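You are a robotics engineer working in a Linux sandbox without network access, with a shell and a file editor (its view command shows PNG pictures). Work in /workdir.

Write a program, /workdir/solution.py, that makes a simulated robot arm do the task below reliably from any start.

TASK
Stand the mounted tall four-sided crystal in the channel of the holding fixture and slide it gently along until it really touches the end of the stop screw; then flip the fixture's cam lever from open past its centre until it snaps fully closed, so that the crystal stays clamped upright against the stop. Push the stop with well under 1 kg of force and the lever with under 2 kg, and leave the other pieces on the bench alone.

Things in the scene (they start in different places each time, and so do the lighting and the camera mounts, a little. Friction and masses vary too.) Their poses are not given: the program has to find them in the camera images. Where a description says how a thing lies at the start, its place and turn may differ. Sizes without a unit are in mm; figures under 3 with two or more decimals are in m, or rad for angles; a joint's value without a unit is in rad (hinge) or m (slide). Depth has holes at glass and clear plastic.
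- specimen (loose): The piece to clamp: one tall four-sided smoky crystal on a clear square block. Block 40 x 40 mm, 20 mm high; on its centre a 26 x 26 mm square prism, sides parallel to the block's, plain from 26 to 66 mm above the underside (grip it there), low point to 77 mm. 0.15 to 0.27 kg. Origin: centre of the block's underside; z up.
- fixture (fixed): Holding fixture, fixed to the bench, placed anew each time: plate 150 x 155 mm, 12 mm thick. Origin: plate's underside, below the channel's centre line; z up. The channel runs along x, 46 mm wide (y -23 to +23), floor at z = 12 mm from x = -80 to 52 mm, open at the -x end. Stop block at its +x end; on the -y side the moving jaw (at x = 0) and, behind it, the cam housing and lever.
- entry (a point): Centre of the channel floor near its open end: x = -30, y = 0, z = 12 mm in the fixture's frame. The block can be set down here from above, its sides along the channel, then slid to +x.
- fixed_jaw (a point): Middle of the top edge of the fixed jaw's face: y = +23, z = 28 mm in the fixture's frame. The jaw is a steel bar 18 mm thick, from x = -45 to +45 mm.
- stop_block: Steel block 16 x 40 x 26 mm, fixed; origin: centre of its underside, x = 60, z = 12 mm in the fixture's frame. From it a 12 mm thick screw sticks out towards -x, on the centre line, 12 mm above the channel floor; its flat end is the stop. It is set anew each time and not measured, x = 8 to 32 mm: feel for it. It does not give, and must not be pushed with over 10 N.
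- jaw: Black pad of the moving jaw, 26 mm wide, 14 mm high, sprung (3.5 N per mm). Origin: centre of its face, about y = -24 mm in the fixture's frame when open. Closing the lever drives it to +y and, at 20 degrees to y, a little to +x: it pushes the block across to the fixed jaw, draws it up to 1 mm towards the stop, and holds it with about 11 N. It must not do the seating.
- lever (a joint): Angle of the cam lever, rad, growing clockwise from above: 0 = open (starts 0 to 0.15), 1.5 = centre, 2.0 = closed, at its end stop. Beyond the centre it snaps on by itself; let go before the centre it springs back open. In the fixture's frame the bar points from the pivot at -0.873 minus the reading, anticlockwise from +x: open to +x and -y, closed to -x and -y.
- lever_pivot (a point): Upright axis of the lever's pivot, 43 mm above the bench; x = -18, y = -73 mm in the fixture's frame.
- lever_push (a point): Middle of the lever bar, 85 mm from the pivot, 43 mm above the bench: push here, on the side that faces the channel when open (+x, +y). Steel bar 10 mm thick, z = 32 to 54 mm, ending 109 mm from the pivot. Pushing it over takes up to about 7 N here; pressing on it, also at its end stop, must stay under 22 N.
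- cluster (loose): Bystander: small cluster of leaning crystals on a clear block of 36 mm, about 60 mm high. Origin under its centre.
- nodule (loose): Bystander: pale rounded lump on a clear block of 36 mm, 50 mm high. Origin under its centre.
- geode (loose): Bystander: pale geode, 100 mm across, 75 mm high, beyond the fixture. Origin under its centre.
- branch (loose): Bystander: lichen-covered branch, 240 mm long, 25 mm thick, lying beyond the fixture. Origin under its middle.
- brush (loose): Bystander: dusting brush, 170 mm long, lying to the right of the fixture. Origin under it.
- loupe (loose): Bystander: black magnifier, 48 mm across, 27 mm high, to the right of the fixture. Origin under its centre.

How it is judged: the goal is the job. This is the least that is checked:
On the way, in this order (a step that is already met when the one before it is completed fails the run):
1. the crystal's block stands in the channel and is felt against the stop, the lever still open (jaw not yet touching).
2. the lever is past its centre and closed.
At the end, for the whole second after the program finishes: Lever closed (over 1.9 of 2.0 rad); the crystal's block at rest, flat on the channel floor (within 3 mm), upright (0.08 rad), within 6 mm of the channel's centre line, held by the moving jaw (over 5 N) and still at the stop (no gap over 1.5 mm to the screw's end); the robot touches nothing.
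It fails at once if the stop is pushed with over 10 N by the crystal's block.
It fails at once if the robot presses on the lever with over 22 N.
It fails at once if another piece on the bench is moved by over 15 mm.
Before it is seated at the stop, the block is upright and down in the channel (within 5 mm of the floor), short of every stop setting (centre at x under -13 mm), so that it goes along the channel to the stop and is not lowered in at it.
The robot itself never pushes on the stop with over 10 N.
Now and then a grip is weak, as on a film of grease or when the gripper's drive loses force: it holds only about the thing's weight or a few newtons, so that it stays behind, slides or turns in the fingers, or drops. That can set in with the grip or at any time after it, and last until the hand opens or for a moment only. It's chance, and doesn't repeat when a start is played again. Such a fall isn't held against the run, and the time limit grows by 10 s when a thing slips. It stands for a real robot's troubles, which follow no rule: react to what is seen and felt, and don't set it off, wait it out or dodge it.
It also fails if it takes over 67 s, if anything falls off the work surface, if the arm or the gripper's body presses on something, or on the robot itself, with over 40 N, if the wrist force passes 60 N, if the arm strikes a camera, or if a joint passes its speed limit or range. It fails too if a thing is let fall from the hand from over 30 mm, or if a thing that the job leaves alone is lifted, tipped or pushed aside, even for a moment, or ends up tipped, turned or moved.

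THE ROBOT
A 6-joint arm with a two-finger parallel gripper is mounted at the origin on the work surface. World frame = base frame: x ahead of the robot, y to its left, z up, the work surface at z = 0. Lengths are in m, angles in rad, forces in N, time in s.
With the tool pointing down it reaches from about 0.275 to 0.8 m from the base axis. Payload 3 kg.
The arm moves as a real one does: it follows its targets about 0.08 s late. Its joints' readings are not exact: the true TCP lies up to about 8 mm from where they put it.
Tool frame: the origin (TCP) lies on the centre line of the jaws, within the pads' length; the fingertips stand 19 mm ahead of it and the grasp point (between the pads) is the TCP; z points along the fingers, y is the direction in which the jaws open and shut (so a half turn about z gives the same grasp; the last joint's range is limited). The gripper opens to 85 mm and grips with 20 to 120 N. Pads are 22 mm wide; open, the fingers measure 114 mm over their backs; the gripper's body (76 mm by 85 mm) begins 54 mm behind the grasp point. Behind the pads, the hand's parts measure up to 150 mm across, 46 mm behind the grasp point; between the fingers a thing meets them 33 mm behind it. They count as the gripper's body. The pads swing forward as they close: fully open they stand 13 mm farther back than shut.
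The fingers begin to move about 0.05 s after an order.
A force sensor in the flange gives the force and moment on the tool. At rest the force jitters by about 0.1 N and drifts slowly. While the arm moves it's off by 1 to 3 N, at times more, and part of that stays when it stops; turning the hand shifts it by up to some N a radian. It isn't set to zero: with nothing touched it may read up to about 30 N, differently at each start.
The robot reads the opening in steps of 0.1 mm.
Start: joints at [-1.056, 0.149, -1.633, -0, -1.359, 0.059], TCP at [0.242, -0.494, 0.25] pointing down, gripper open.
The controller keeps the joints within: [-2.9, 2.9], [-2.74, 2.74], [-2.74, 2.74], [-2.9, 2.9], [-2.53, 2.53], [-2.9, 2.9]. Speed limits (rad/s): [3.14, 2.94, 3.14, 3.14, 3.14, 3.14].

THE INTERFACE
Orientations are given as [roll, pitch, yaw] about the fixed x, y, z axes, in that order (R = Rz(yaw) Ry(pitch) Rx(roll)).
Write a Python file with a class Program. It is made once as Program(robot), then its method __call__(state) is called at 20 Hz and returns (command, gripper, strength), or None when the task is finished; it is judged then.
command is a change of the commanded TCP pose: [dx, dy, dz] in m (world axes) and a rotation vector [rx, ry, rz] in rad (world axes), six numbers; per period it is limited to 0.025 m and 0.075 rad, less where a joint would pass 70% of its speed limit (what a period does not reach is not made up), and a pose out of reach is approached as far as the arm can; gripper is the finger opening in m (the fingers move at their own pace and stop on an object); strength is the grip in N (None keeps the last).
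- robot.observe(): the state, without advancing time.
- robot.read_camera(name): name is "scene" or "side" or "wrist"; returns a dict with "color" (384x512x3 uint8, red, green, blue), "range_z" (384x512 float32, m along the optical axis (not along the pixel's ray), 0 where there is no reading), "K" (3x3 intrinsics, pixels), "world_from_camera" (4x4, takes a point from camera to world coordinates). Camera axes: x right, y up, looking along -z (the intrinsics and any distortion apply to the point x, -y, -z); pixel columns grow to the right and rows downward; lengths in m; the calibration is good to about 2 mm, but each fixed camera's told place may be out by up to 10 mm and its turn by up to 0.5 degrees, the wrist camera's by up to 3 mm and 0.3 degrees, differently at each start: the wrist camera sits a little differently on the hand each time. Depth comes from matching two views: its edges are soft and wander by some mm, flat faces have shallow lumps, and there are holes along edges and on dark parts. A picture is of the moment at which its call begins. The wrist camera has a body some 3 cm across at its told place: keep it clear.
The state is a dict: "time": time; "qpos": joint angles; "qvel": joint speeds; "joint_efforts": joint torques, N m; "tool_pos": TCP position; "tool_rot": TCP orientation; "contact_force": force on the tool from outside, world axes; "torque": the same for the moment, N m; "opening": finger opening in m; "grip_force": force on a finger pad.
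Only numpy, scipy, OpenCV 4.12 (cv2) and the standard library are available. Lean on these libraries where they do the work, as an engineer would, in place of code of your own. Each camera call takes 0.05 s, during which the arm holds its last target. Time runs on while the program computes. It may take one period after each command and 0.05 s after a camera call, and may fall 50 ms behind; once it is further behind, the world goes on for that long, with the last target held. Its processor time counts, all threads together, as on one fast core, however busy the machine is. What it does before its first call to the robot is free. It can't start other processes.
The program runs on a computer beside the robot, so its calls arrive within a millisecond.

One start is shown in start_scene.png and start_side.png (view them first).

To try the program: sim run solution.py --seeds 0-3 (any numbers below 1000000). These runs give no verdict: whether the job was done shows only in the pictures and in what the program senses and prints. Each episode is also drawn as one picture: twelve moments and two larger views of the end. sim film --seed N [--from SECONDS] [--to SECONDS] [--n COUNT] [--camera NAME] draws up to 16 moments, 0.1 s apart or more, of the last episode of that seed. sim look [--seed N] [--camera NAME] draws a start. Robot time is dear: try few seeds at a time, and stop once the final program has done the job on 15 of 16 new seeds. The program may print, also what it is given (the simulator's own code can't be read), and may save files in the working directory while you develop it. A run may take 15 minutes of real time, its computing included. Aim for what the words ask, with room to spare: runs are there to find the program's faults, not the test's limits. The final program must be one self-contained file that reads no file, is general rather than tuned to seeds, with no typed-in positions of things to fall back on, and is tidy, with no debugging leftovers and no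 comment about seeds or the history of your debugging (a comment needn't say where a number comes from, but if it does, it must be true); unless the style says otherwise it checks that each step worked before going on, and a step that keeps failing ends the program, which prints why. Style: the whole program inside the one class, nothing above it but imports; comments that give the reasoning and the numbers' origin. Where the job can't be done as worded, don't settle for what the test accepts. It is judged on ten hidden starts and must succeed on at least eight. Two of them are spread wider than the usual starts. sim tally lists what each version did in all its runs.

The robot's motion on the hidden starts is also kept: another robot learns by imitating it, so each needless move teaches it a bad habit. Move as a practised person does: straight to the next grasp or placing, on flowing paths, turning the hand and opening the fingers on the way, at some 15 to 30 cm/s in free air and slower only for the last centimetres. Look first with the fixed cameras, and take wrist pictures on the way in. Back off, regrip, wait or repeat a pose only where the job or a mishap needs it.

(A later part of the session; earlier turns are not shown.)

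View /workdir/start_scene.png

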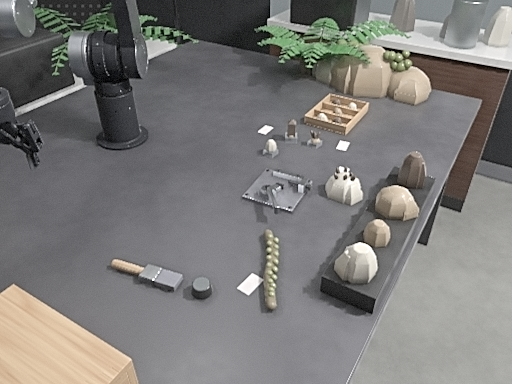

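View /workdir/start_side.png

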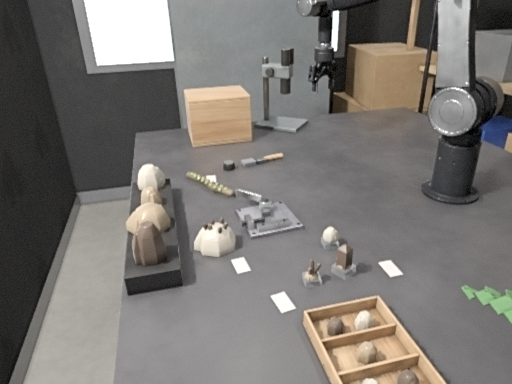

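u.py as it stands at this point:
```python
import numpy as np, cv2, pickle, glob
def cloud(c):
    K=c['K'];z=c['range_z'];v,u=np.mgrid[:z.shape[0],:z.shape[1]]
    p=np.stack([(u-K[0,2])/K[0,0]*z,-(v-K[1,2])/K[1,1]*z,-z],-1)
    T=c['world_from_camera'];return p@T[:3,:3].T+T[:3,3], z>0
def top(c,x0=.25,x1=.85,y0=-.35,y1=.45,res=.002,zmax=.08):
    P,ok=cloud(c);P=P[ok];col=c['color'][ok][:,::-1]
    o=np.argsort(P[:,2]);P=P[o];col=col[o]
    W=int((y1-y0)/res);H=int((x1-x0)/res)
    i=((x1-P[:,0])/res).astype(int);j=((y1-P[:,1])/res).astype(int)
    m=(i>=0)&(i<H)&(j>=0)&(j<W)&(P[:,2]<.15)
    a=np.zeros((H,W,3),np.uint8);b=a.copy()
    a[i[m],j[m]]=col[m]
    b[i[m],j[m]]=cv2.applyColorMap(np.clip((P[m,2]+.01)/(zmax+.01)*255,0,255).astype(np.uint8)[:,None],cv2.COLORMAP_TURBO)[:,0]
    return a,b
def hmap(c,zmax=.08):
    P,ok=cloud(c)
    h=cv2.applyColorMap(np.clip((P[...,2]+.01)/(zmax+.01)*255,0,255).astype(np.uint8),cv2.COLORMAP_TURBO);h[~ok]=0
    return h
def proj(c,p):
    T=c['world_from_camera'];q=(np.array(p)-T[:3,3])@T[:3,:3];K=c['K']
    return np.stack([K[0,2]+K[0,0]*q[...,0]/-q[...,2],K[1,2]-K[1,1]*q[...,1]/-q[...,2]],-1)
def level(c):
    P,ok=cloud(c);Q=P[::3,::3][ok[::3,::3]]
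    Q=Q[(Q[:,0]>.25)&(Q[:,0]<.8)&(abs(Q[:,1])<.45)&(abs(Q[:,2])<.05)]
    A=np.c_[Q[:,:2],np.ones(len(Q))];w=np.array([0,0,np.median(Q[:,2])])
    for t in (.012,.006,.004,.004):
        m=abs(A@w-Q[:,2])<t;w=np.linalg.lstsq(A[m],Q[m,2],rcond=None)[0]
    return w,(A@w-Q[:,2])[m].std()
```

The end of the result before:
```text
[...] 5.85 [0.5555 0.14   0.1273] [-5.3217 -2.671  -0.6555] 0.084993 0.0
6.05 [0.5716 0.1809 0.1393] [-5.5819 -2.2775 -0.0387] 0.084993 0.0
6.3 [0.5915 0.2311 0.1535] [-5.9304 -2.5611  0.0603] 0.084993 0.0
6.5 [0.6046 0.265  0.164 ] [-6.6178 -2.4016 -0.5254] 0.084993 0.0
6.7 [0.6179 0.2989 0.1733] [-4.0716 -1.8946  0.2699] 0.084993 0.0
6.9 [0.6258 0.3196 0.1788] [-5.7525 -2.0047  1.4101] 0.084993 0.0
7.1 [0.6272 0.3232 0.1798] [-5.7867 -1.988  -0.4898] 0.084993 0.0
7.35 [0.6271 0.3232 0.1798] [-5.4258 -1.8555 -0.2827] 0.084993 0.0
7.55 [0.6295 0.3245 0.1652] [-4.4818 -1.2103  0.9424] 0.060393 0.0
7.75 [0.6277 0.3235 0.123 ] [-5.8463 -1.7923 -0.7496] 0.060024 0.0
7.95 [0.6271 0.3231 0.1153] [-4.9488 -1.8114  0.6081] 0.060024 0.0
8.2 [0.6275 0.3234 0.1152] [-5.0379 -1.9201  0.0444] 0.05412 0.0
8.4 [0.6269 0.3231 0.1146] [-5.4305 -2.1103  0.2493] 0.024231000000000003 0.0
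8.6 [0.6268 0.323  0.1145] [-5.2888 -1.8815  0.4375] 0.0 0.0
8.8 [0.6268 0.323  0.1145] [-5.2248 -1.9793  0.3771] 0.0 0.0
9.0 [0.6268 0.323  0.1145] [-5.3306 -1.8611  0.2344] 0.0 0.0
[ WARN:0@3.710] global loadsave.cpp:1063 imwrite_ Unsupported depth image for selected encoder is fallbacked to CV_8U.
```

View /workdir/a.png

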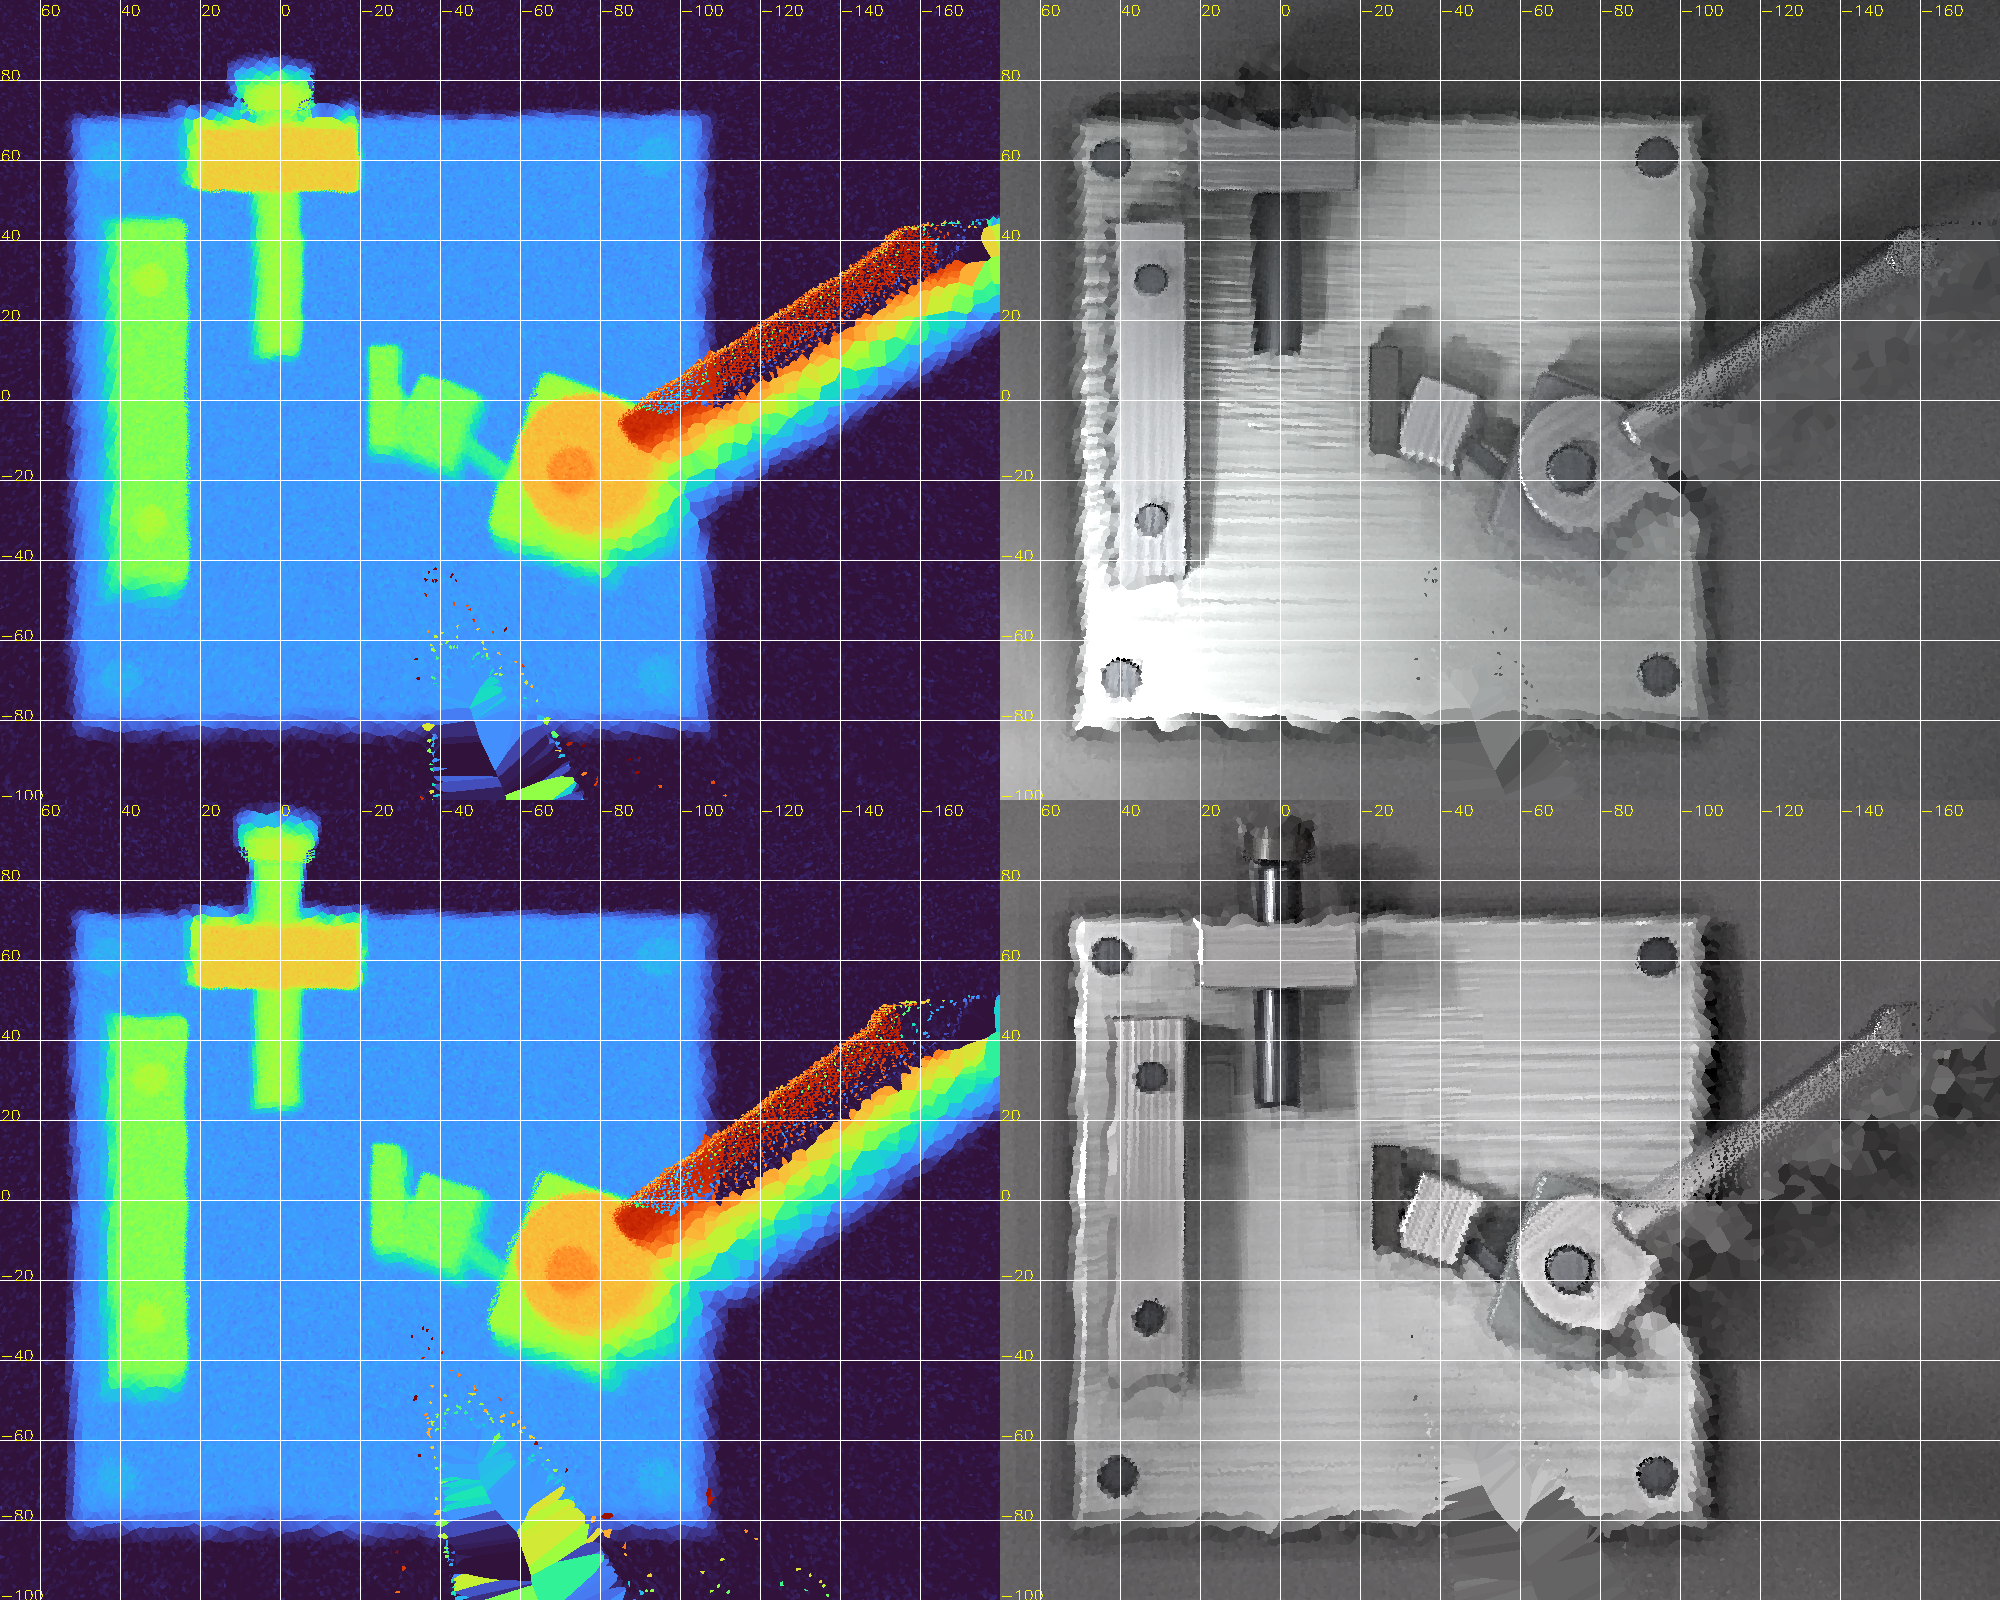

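```bash
cd /workdir; cat > m2.py <<'E'
from u import *
rows=[]
for k,f in enumerate(sorted(glob.glob('d/q_*'))):
    d=pickle.load(open(f,'rb'));r=[]
    for i in (4,5):
        c=d['pics'][i];u,v=proj(c,[*c['st']['tool_pos'][:2],.045]).astype(int)
        for im in (c['color'][...,::-1],hmap(c,.09)):
            r.append(cv2.resize(im[v-60:v+60,u-60:u+60],None,fx=4,fy=4,interpolation=0))
    rows.append(np.hstack(r))
cv2.imwrite('a.png',np.vstack(rows))
E
python3 m2.py
```

View /workdir/a.png

View /workdir/pics/film_9_1.png

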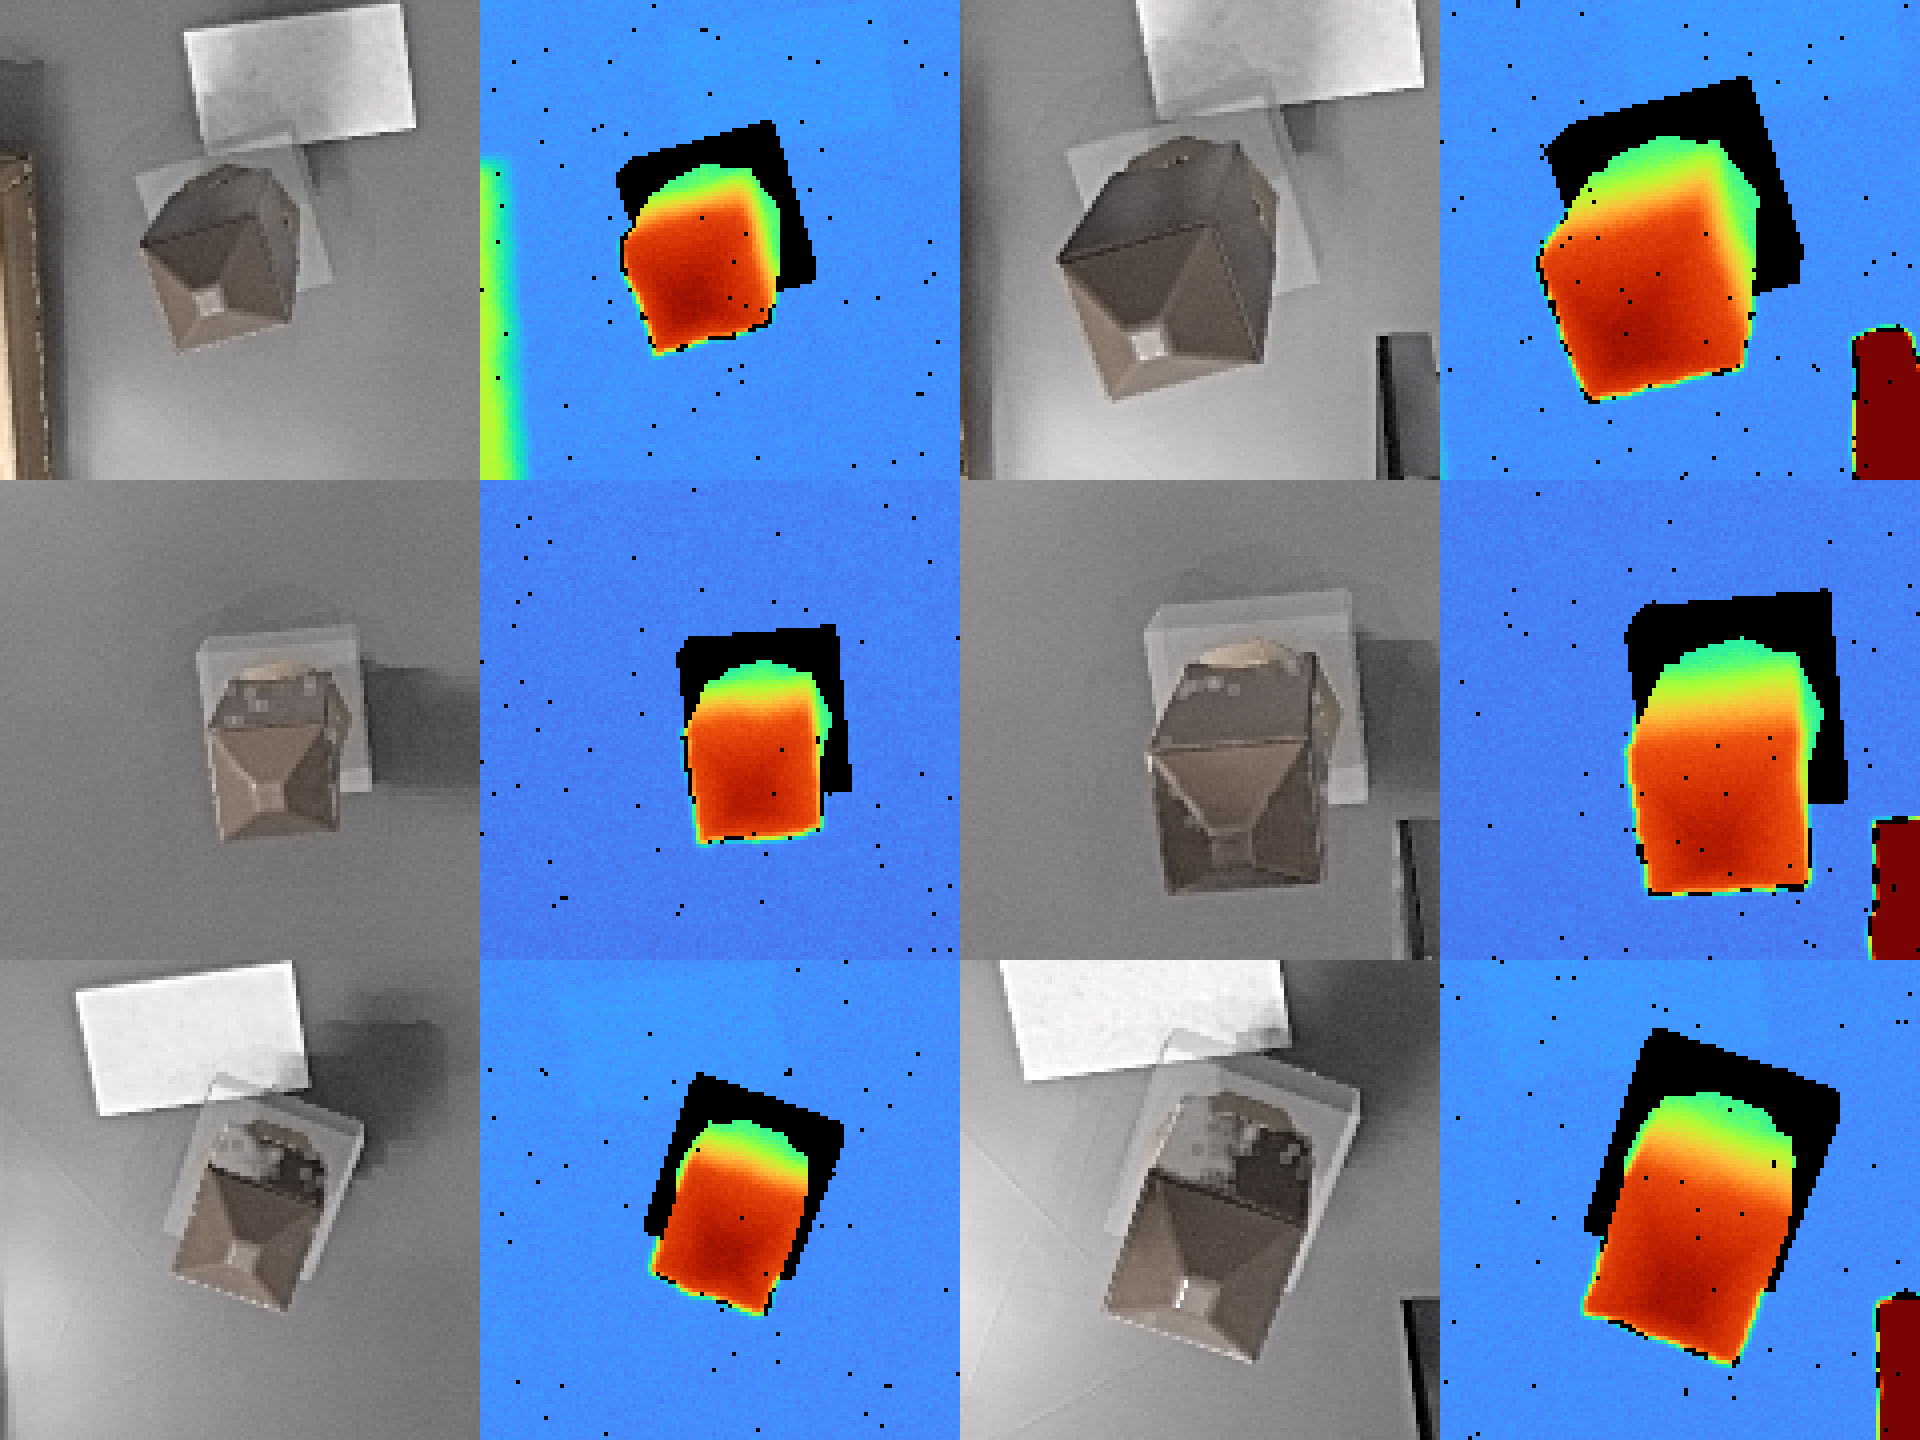

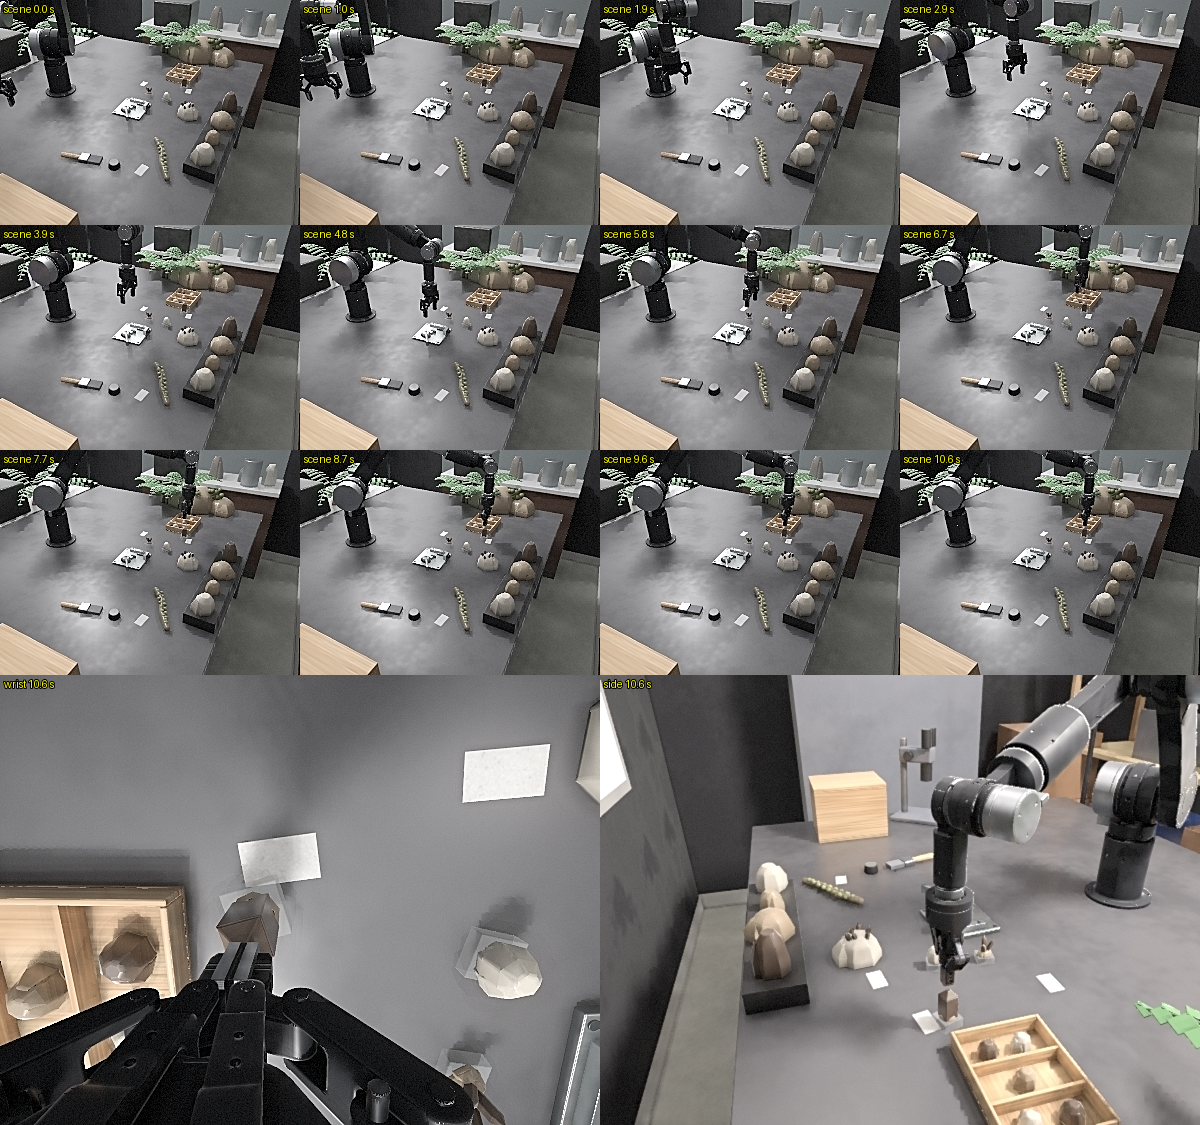

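```bash
cd /workdir; cat > head.py <<'E'
from types import SimpleNamespace

import cv2
import numpy as np
from scipy import ndimage
from scipy.optimize import least_squares
from scipy.spatial import cKDTree
from scipy.spatial.transform import Rotation


class Program:
E
cat > see.py <<'E'
    # ------------------------------------------------------------------ geometry

    @staticmethod
    def pose(position, turn):
        """4 x 4 pose from a position and a rotation matrix or a yaw angle."""
        T = np.eye(4)
        T[:3, :3] = Rotation.from_rotvec([0, 0, turn]).as_matrix() if np.ndim(turn) == 0 else turn
        T[:3, 3] = position
        return T

    @staticmethod
    def to_world(T, points):
        return np.asarray(points) @ T[:3, :3].T + T[:3, 3]

    @staticmethod
    def to_local(T, points):
        return (np.asarray(points) - T[:3, 3]) @ T[:3, :3]

    @staticmethod
    def yaw_of(T):
        return np.arctan2(T[1, 0], T[0, 0])

    def tool_pose(self):
        return self.pose(self.state["tool_pos"], Rotation.from_euler("xyz", self.state["tool_rot"]).as_matrix())

    # ------------------------------------------------------------------ seeing

    def look(self, name):
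        """Take a depth picture and level it, so that z is the height above the bench.

        The told camera poses are out by millimetres and tenths of a degree; the bench is in
        every picture and takes out the errors of height and tilt."""
        picture = self.robot.read_camera(name)
        depth, K, camera = picture["range_z"], picture["K"], picture["world_from_camera"]
        rays = np.empty(depth.shape + (3,), np.float32)
        rays[..., 0] = (np.arange(depth.shape[1]) - K[0, 2]) / K[0, 0]
        rays[..., 1] = (K[1, 2] - np.arange(depth.shape[0]))[:, None] / K[1, 1]
        rays[..., 2] = -1
        local, valid = rays * depth[..., None], depth > 0

        sample = self.to_world(camera, local[::5, ::5][valid[::5, ::5]])
        sample = sample[(np.abs(sample[:, 2]) < 0.03) & (np.hypot(sample[:, 0], sample[:, 1]) < 0.9)]
        if len(sample) < 200:
            raise self.Failure(f"the {name} camera does not see the bench")
        terms = np.c_[sample[:, :2], np.ones(len(sample))]
        plane = np.array([0, 0, np.percentile(sample[:, 2], 30)])
        for band in (0.006, 0.004, 0.003):
            flat = np.abs(terms @ plane - sample[:, 2]) < band
            plane = np.linalg.lstsq(terms[flat], sample[flat, 2], rcond=None)[0]

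        # The wrist picture is turned about the TCP, which keeps what is near the fingers in place.
        tool = self.tool_pose()
        hub = tool[:3, 3] if name == "wrist" else sample.mean(axis=0)
        bench = plane @ [hub[0], hub[1], 1]
        tilt = Rotation.from_rotvec([-plane[1], plane[0], 0]).as_matrix()
        levelling = self.pose(hub - tilt @ hub - [0, 0, bench], tilt)
        camera = levelling @ camera
        if name == "wrist":
            self.bench = bench
        return SimpleNamespace(points=cv2.transform(local, camera[:3]), valid=valid, K=K,
                               camera=camera, tool=levelling @ tool)

    def pixels(self, view, points):
        """Column and row at which a view shows the points."""
        p = self.to_local(view.camera, points)
        return (view.K[0, 2] - view.K[0, 0] * p[..., 0] / p[..., 2],
                view.K[1, 2] + view.K[1, 1] * p[..., 1] / p[..., 2])

    def bench_points(self, view):
        """The points of a fixed camera's view that lie on or above the bench within the arm's reach."""
        p = view.points[view.valid]
        reach = np.hypot(p[:, 0], p[:, 1])
        return p[(p[:, 0] > 0.1) & (reach > 0.25) & (reach < 0.85) & (p[:, 2] > -0.01) & (p[:, 2] < 0.15)]

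    def spot_crystal(self, view):
        """Where a fixed camera sees the standing crystal, and how badly that fits (None: nowhere).

        It is the one slim thing of 77 mm: the geode is as tall but wide, the other mounts are
        60 mm at most, and only the mounts stand on a block that leaves a hole in the depth."""
        points = self.bench_points(view)
        upper = points[points[:, 2] > 0.04]
        tops = upper[(upper[:, 2] > 0.064) & (upper[:, 2] < 0.09)]
        tree, found = cKDTree(upper[:, :2]), []
        while len(tops):
            peak = tops[np.argmax(tops[:, 2])]
            tops = tops[np.linalg.norm(tops[:, :2] - peak[:2], axis=1) > 0.03]
            around = upper[tree.query_ball_point(peak[:2], 0.045)]
            slim = np.linalg.norm(around[:, :2] - peak[:2], axis=1) < 0.027
            head = around[slim & (around[:, 2] > 0.06)]
            if len(head) < 12:
                continue
            centre = np.median(head[:, :2], axis=0)
            u, v = np.rint(self.pixels(view, [*centre, 0.01])).astype(int)
            hole = ~view.valid[max(v - 6, 0):v + 7, max(u - 6, 0):u + 7]
            misfit = (abs(np.percentile(around[:, 2], 98) - self.CRYSTAL_TOP) / 0.012
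                      + 4 * np.mean(~slim) + (hole.sum() < 20))
            found.append((misfit, centre))
        return min(found, key=lambda f: f[0], default=None)

    def match_fixture(self, points, centre, span, yaws, cell):
        """Slide and turn a plan of the fixture over a height map: (share that agrees, pose)."""
        size = int(2 * span / cell)
        index = np.floor((points[:, :2] - centre + span) / cell).astype(int)
        inside = ((index >= 0) & (index < size)).all(axis=1)
        # Three storeys, split midway between bench (0), plate (12 mm) and jaws (28 mm).
        storey = np.digitize(points[inside, 2], [0.006, 0.02])
        seen = np.zeros((size, size, 3), np.float32)
        seen[index[inside, 1], index[inside, 0], storey] = 1
        seen /= np.maximum(seen.sum(axis=2, keepdims=True), 1)

        half = int(0.15 / cell)
        gy, gx = np.mgrid[-half:half + 1, -half:half + 1] * cell
        best = (-np.inf, None)
        for yaw in yaws:
            x, y = np.cos(yaw) * gx + np.sin(yaw) * gy, np.cos(yaw) * gy - np.sin(yaw) * gx

            def covers(box, rim=0.0):
                return (x > box[0] - rim) & (x < box[1] + rim) & (y > box[2] - rim) & (y < box[3] + rim)

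            plan = np.zeros(gx.shape + (3,), np.float32)
            plan[covers(self.PLATE, 0.015)] = (1, -1, -0.5)
            plan[covers(self.PLATE)] = (-1, 1, -0.5)
            # The cam housing, about 20 mm around the pivot, tells the plate's sides apart.
            cam = np.hypot(x - self.PIVOT[0], y - self.PIVOT[1]) < 0.02
            plan[covers(self.FIXED_JAW) | covers(self.STOP_BLOCK) | cam] = (-2, -2, 3)
            _, score, _, corner = cv2.minMaxLoc(cv2.matchTemplate(seen, plan, cv2.TM_CCORR))
            score /= plan.max(axis=2).sum()
            if score > best[0]:
                best = (score, self.pose([*(centre - span + (np.array(corner) + half + 0.5) * cell), 0], yaw))
        return best

    def find_steps(self, view, starts, outward, low, high, reach):
        """How far outward of each start (x, y) the height drops from high to low; nan if it doesn't.

        The depth is blurred evenly across an edge, so the edge is where it is half way down. That
        is half way up a wall that faces the camera, and at the top edge of one that does not."""
        facing = np.sum((view.camera[:2, 3] - starts) * outward, axis=1) > 0
        offsets = np.linspace(-reach, reach, int(reach / 0.00025) + 1)
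        line = np.empty((len(starts), len(offsets), 3))
        line[..., :2] = starts[:, None] + offsets[:, None] * outward[:, None]
        line[..., 2] = np.where(facing, (low + high) / 2, high)[:, None]
        u, v = (a.astype(np.float32) for a in self.pixels(view, line))
        height = cv2.remap(np.where(view.valid, view.points[..., 2], np.nan), u, v, cv2.INTER_LINEAR,
                           borderValue=np.nan)
        share = (height - np.reshape(low, (-1, 1))) / np.reshape(high - low, (-1, 1))
        clean = (np.abs(share[:, 0] - 1) < 0.25) & (np.abs(share[:, -1]) < 0.25) & (np.isnan(share).mean(axis=1) < 0.25)
        last_high = np.where(share > 0.5, offsets, -reach).max(axis=1)
        first_low = np.where(share <= 0.5, offsets, reach).min(axis=1)
        return np.where(clean, (last_high + first_low) / 2, np.nan)

    def fit_fixture(self, view, fixture):
        """Refine a pose that is good to some 4 mm on the edges of plate, fixed jaw and stop block."""
        edges = []
        for x0, x1, y0, y1, low, high in (self.PLATE, self.FIXED_JAW, self.STOP_BLOCK):
            for x in np.arange(x0 + 0.004, x1 - 0.003, 0.002):
                edges += [(x, y0, 0, -1, low, high), (x, y1, 0, 1, low, high)]
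            for y in np.arange(y0 + 0.004, y1 - 0.003, 0.002):
                edges += [(x0, y, -1, 0, low, high), (x1, y, 1, 0, low, high)]
        x, y, nx, ny, low, high = np.array(edges).T
        terms = np.c_[nx, ny, x * ny - y * nx]
        for reach in (0.007, 0.005):
            turn = fixture[:2, :2].T
            gaps = self.find_steps(view, np.c_[x, y] @ turn + fixture[:2, 3], np.c_[nx, ny] @ turn, low, high, reach)
            seen = np.isfinite(gaps)
            if min(np.sum(seen & (nx != 0)), np.sum(seen & (ny != 0))) < 20:
                return None
            shift = least_squares(lambda p: terms[seen] @ p - gaps[seen], np.zeros(3), lambda p: terms[seen],
                                  loss="soft_l1", f_scale=0.0007, gtol=None).x
            fixture = fixture @ self.pose([shift[0], shift[1], 0], shift[2])
        return fixture

    def screw_end(self, view):
        """x of the screw's end in the fixture's frame, or None if it is hidden."""
        starts = self.to_world(self.fixture, [[0.02, y, 0] for y in (-0.002, -0.001, 0, 0.001, 0.002)])
        back = np.tile(-self.fixture[:2, 0], (len(starts), 1))
        gaps = self.find_steps(view, starts[:, :2], back, self.FLOOR, self.SCREW_TOP, 0.019)
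        return 0.02 - np.nanmedian(gaps) if np.isfinite(gaps).sum() >= 2 else None

    def lever_angle(self, view):
        """The lever's reading, from the top of its bar (z = 54 mm), or None if it is hidden."""
        p = self.to_local(self.fixture, view.points[view.valid & (np.abs(view.points[..., 2] - 0.054) < 0.004)])
        arm = p[:, :2] - self.PIVOT
        radius = np.linalg.norm(arm, axis=1)
        angle = (self.LEVER_OPEN - np.arctan2(arm[:, 1], arm[:, 0]) + 1) % (2 * np.pi) - 1
        bar = (radius > 0.035) & (radius < 0.1) & (angle > -0.3) & (angle < 2.3)
        return np.median(angle[bar]) if bar.sum() > 40 else None

    def block_corners(self, crystal):
        b = self.BLOCK
        return self.to_world(crystal, [[x, y, z] for x in (-b, b) for y in (-b, b) for z in (0, self.BLOCK_TOP)])

    def prism_distance(self, p):
        """Signed distance of points in the crystal's frame from its sides and its point."""
        out = np.maximum(np.abs(p[:, 0]), np.abs(p[:, 1])) - self.PRISM
        return np.maximum(out, (out + p[:, 2] - self.PRISM_TOP) / np.sqrt(2))

    def outline_distance(self, crystal, eye, rays):
        """Signed distance by which rays from the eye pass the block; zero on its outline."""
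        d = rays @ crystal[:3, :3]
        o = self.to_local(crystal, eye) - [0, 0, self.BLOCK_TOP / 2]
        normals = np.cross(d[:, None], np.eye(3))
        normals /= np.linalg.norm(normals, axis=2, keepdims=True) + 1e-9
        return (np.abs(normals @ o) - np.abs(normals) @ [self.BLOCK, self.BLOCK, self.BLOCK_TOP / 2]).max(axis=1)

    def crystal_evidence(self, view, centre, radius, backdrop):
        """Surface points near centre, and rays along the rim of the clear block's hole in the depth.

        Only the rim against things lower than backdrop is the block's own outline."""
        u, v = np.rint(self.pixels(view, centre)).astype(int)
        size = int(1.2 * radius * view.K[0, 0] / np.linalg.norm(centre - view.camera[:3, 3]))
        v0, u0 = max(v - size, 0), max(u - size, 0)
        window = np.s_[v0:max(v + size, 0), u0:max(u + size, 0)]
        points, valid = view.points[window], view.valid[window]
        if min(valid.shape) < 8:
            return np.empty((0, 3)), np.empty((0, 3))
        hole = ndimage.binary_opening(~valid, np.ones((3, 3)))
        low = valid & (points[..., 2] < backdrop)
        across = np.argwhere(hole[:, 1:] & low[:, :-1] | hole[:, :-1] & low[:, 1:]) + [0, 0.5]
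        down = np.argwhere(hole[1:] & low[:-1] | hole[:-1] & low[1:]) + [0.5, 0]
        v, u = (np.vstack([across, down]) + [v0, u0]).T
        K = view.K
        rays = np.c_[(u - K[0, 2]) / K[0, 0], (K[1, 2] - v) / K[1, 1], -np.ones(len(u))] @ view.camera[:3, :3].T
        # Points on a jump in depth hang in the air between two surfaces.
        jump = cv2.morphologyEx(np.ascontiguousarray(points[..., 2]), cv2.MORPH_GRADIENT, np.ones((3, 3)))
        points = points[valid & (jump < 0.009) & (points[..., 2] > 0.004)]
        points = points[np.linalg.norm(points - centre, axis=1) < radius]
        # Leave out the fingers: whatever is beside the gap between them and not beyond their tips.
        p = self.to_local(view.tool, points)
        fingers = (np.abs(p[:, 1]) > self.state["opening"] / 2 - 0.004) & (p[:, 2] < self.TIP + 0.004)
        points = points[~fingers]
        return points[::max(len(points) // 400, 1)], rays[::max(len(rays) // 150, 1)]

    def fit_crystal(self, view, evidence, crystal, free, gates=(0.008, 0.003)):
        """Fit the crystal's pose: (pose, share of its points that agree, length of outline that agrees).

        free picks from the shifts along and turns about its own x, y, z, around its grip point."""
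        points, rays = evidence
        eye, hub = view.camera[:3, 3], np.array([0, 0, self.GRIP_HEIGHT])

        def moved(values):
            change = np.zeros(6)
            change[free] = values
            turn = cv2.Rodrigues(change[3:])[0]
            return crystal @ self.pose(change[:3] + hub - turn @ hub, turn)

        def errors(T, points, rays):
            return self.prism_distance(self.to_local(T, points)), self.outline_distance(T, eye, rays)

        def on_prism(T):
            # Below 28 mm the prism is bedded in a lump of rock.
            p = self.to_local(T, points)
            return points[(p[:, 2] > 0.028) & (self.prism_distance(p) < 0.01)]

        for gate in gates:
            body = on_prism(crystal)
            off_body, off_rim = errors(crystal, body, rays)
            body, rim = body[np.abs(off_body) < gate], rays[np.abs(off_rim) < gate]
            if len(body) < 30:
                return crystal, 0.0, 0
            # The outline is sharp to a pixel, the surface is lumpy: it gets a third of the weight.
            weight = np.r_[np.full(len(body), 1 / 3), np.ones(len(rim))] * 1000
            crystal = moved(least_squares(lambda p: weight * np.concatenate(errors(moved(p), body, rim)),
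                                          np.zeros(len(free)), loss="soft_l1", f_scale=0.4, max_nfev=8,
                                          x_scale=np.array([1, 1, 1, 30, 30, 30])[free] * 0.003).x)
        off_body, off_rim = errors(crystal, on_prism(crystal), rays)
        return crystal, np.sum(np.abs(off_body) < 0.002) / max(len(off_body), 60), np.sum(np.abs(off_rim) < 0.001)

    def see_standing(self, view, near, ground):
        """Pose of the crystal if it stands at height ground within 4 cm of near (x, y), else None."""
        points = view.points[::2, ::2][view.valid[::2, ::2]]
        head = points[(np.abs(points[:, 2] - ground - 0.073) < 0.006)
                      & (np.linalg.norm(points[:, :2] - near, axis=1) < 0.04)]
        if len(head) < 20:
            return None
        base = np.r_[np.median(head[:, :2], axis=0), ground]
        evidence = self.crystal_evidence(view, base + [0, 0, 0.038], 0.055, ground + 0.005)

        def misfit(T):
            errors = np.r_[self.prism_distance(self.to_local(T, evidence[0])),
                           self.outline_distance(T, view.camera[:3, 3], evidence[1])]
            return np.minimum(np.abs(errors), 0.004).sum()

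        guess = min((self.pose(base, yaw) for yaw in np.arange(9) * np.pi / 18), key=misfit)
        crystal, share, rim = self.fit_crystal(view, evidence, guess, [0, 1, 5])
        self.dbg("standing", share, rim, len(evidence[0]), len(evidence[1]))
        return crystal if share > 0.7 and rim > 25 else None

E
cat > const0.py <<'E'
    class Failure(Exception): pass
    BLOCK, BLOCK_TOP, PRISM, PRISM_TOP, CRYSTAL_TOP = 0.02, 0.02, 0.013, 0.066, 0.077
    GRIP_HEIGHT=.052; TIP=.019
    PLATE = (-0.08, 0.07, -0.105, 0.05, 0.0, 0.012)
    FIXED_JAW = (-0.045, 0.045, 0.023, 0.041, 0.012, 0.028)
    STOP_BLOCK = (0.052, 0.068, -0.02, 0.02, 0.012, 0.038)
    PIVOT=np.array([-.018,-.073]); FLOOR=.012; SCREW_TOP=.03; LEVER_OPEN=-.873
    def dbg(s,*a): print('   ',*a)
E
cat head.py const0.py see.py > seeonly.py
cat > t1.py <<'E'
from u import *
from seeonly import Program
import time
cv2.setNumThreads(1)
np.set_printoptions(precision=4,suppress=True,linewidth=160)
class R:
    def read_camera(s,n): return s.c
p=Program();p.robot=R()
def look(c,n,st): p.robot.c=c;p.state=st;return p.look(n)
def S(T): return None if T is None else np.r_[T[:3,3],p.yaw_of(T)]
for f in sorted(glob.glob('d/p_*')):
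    d=pickle.load(open(f,'rb'));t=time.time()
    vs=[look(d[n],n,d['st']) for n in ('scene','side')]
    print([p.spot_crystal(v) for v in vs],time.time()-t);t=time.time()
    s,T=p.match_fixture(np.vstack([p.bench_points(v) for v in vs]),np.array([.4,0]),.6,np.arange(36)*np.pi/18,.006);print(s,S(T),time.time()-t)
for f in sorted(glob.glob('d/q_*')):
    d=pickle.load(open(f,'rb'));print(f)
    vs=[look(c,'s',d['log'][0]) for c in d['fx']]
    s,T=p.match_fixture(np.vstack([p.bench_points(v) for v in vs]),np.array([.4,0]),.6,np.arange(36)*np.pi/18,.006);print(s,S(T))
    cr=p.spot_crystal(vs[0])[1]
    for i,c in enumerate(d['pics']):
        t=time.time();v=look(c,'wrist',c['st']);t1=time.time()
        if i<3:
            s,T1=p.match_fixture(v.points[::2,::2][v.valid[::2,::2]],T[:2,3],.18,p.yaw_of(T)+np.arange(-3,4)*.05,.003);t2=time.time()
            p.fixture=p.fit_fixture(v,T1);t3=time.time()
            print(s,S(T1),S(p.fixture),p.screw_end(v),p.lever_angle(v),np.diff([t,t1,t2,t3]))
        else: print(S(p.see_standing(v,cr,0)),time.time()-t1)
E
OMP_NUM_THREADS=1 python3 t1.py
```

```text
[(np.float64(0.6022675196329752), array([0.6303, 0.344 ], dtype=float32)), (np.float64(0.4482878894217101), array([0.6278, 0.3615], dtype=float32))] 0.025093555450439453
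0.60751957 [0.475 0.039 0.    0.   ] 0.17039084434509277
[(np.float64(0.7858072156491487), array([0.6156, 0.0815], dtype=float32)), (np.float64(0.6957301436958456), array([0.6309, 0.1006], dtype=float32))] 0.020615100860595703
0.50429475 [ 0.523 -0.129  0.     0.   ] 0.17619681358337402
[(np.float64(1.1186516546941065), array([0.5303, 0.2752], dtype=float32)), (np.float64(0.17431849324461168), array([0.5339, 0.2978], dtype=float32))] 0.01875448226928711
0.61512184 [ 0.517  -0.003   0.     -0.1745] 0.16561031341552734
[(np.float64(0.8718620194838598), array([0.628 , 0.3121], dtype=float32)), (np.float64(0.4773445849148732), array([0.6288, 0.3296], dtype=float32))] 0.017433881759643555
0.63931584 [0.565 0.075 0.    0.   ] 0.16246581077575684
[(np.float64(1.1837492876582676), array([0.6211, 0.2995], dtype=float32)), (np.float64(0.42585146025256004), array([0.6262, 0.3163], dtype=float32))] 0.017830848693847656
0.6053179 [ 0.601  -0.099   0.     -0.1745] 0.16016769409179688
[(np.float64(0.7665250518105247), array([0.5012, 0.2345], dtype=float32)), (np.float64(0.5535327177874896), array([0.5141, 0.2449], dtype=float32))] 0.01777338981628418
0.482821 [ 0.463 -0.063  0.     0.   ] 0.160078763961792
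d/q_472_352.pkl
0.60751957 [0.475 0.039 0.    0.   ]
0.7316887 [0.4795 0.0435 0.     0.05  ] [0.4782 0.0423 0.     0.0541] 0.01275 0.15240708816756499 [0.0025 0.0218 0.0054]
0.8129895 [0.4765 0.0435 0.     0.05  ] [0.4769 0.0438 0.     0.0542] 0.01075 0.12247939101391336 [0.0025 0.0219 0.0038]
0.7593235 [0.4765 0.0435 0.     0.05  ] [0.4772 0.044  0.     0.0527] 0.01125 0.1110651091049848 [0.0025 0.0221 0.0039]
    standing 0.9975490196078431 178 450 178
[0.6271 0.3549 0.     0.2734] 0.012865304946899414
    standing 1.0 127 415 127
[0.6253 0.3561 0.     0.2783] 0.011568546295166016
    standing 1.0 161 422 167
[0.6258 0.3565 0.     0.2765] 0.01165318489074707
    standing 1.0 164 523 168
[0.6258 0.3565 0.     0.2759] 0.012501955032348633
d/q_532_87.pkl
0.50429475 [ 0.523 -0.129  0.     0.   ]
0.7636001 [ 0.5305 -0.1395  0.     -0.05  ] [ 0.5316 -0.141   0.     -0.0514] 0.02225 0.07399369610610651 [0.0026 0.0221 0.0043]
0.7923467 [ 0.5305 -0.1395  0.     -0.05  ] [ 0.5309 -0.1399  0.     -0.0507] 0.02275 0.04765739902694044 [0.0026 0.022  0.0042]
0.7605261 [ 0.5305 -0.1395  0.     -0.05  ] [ 0.5313 -0.1402  0.     -0.0504] 0.02275 0.0419032169275555 [0.0026 0.023  0.0042]
    standing 1.0 158 401 158
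[0.6177 0.079  0.     0.092 ] 0.01186990737915039
    standing 0.9978021978021978 115 476 115
[0.6158 0.0798 0.     0.0957] 0.011805057525634766
    standing 1.0 147 406 149
[0.6163 0.0799 0.     0.0953] 0.011961221694946289
    standing 1.0 150 525 159
[0.6163 0.0799 0.     0.0954] 0.013278961181640625
d/q_562_322.pkl
0.63931584 [0.565 0.075 0.    0.   ]
0.71379155 [ 0.5725  0.0735  0.     -0.1   ] [ 0.5702  0.0707  0.     -0.0867] 0.01075 0.06925805677622954 [0.0028 0.0221 0.0049]
0.7939262 [ 0.5695  0.0735  0.     -0.1   ] [ 0.5696  0.0718  0.     -0.0875] 0.010249999999999999 0.036341461530373986 [0.0027 0.0223 0.005 ]
0.7428215 [ 0.5695  0.0735  0.     -0.1   ] [ 0.5699  0.0718  0.     -0.087 ] 0.010249999999999999 0.02765840068699088 [0.0025 0.0226 0.0046]
    standing 0.9976958525345622 167 470 167
[0.6279 0.3187 0.     1.2265] 0.0126495361328125
    standing 0.9976580796252927 153 452 153
[0.6261 0.3193 0.     1.2209] 0.010790348052978516
    standing 1.0 181 412 190
[0.6266 0.3196 0.     1.2216] 0.012578248977661133
    standing 0.9974358974358974 178 420 181
[0.6266 0.3196 0.     1.2243] 0.013753414154052734
```

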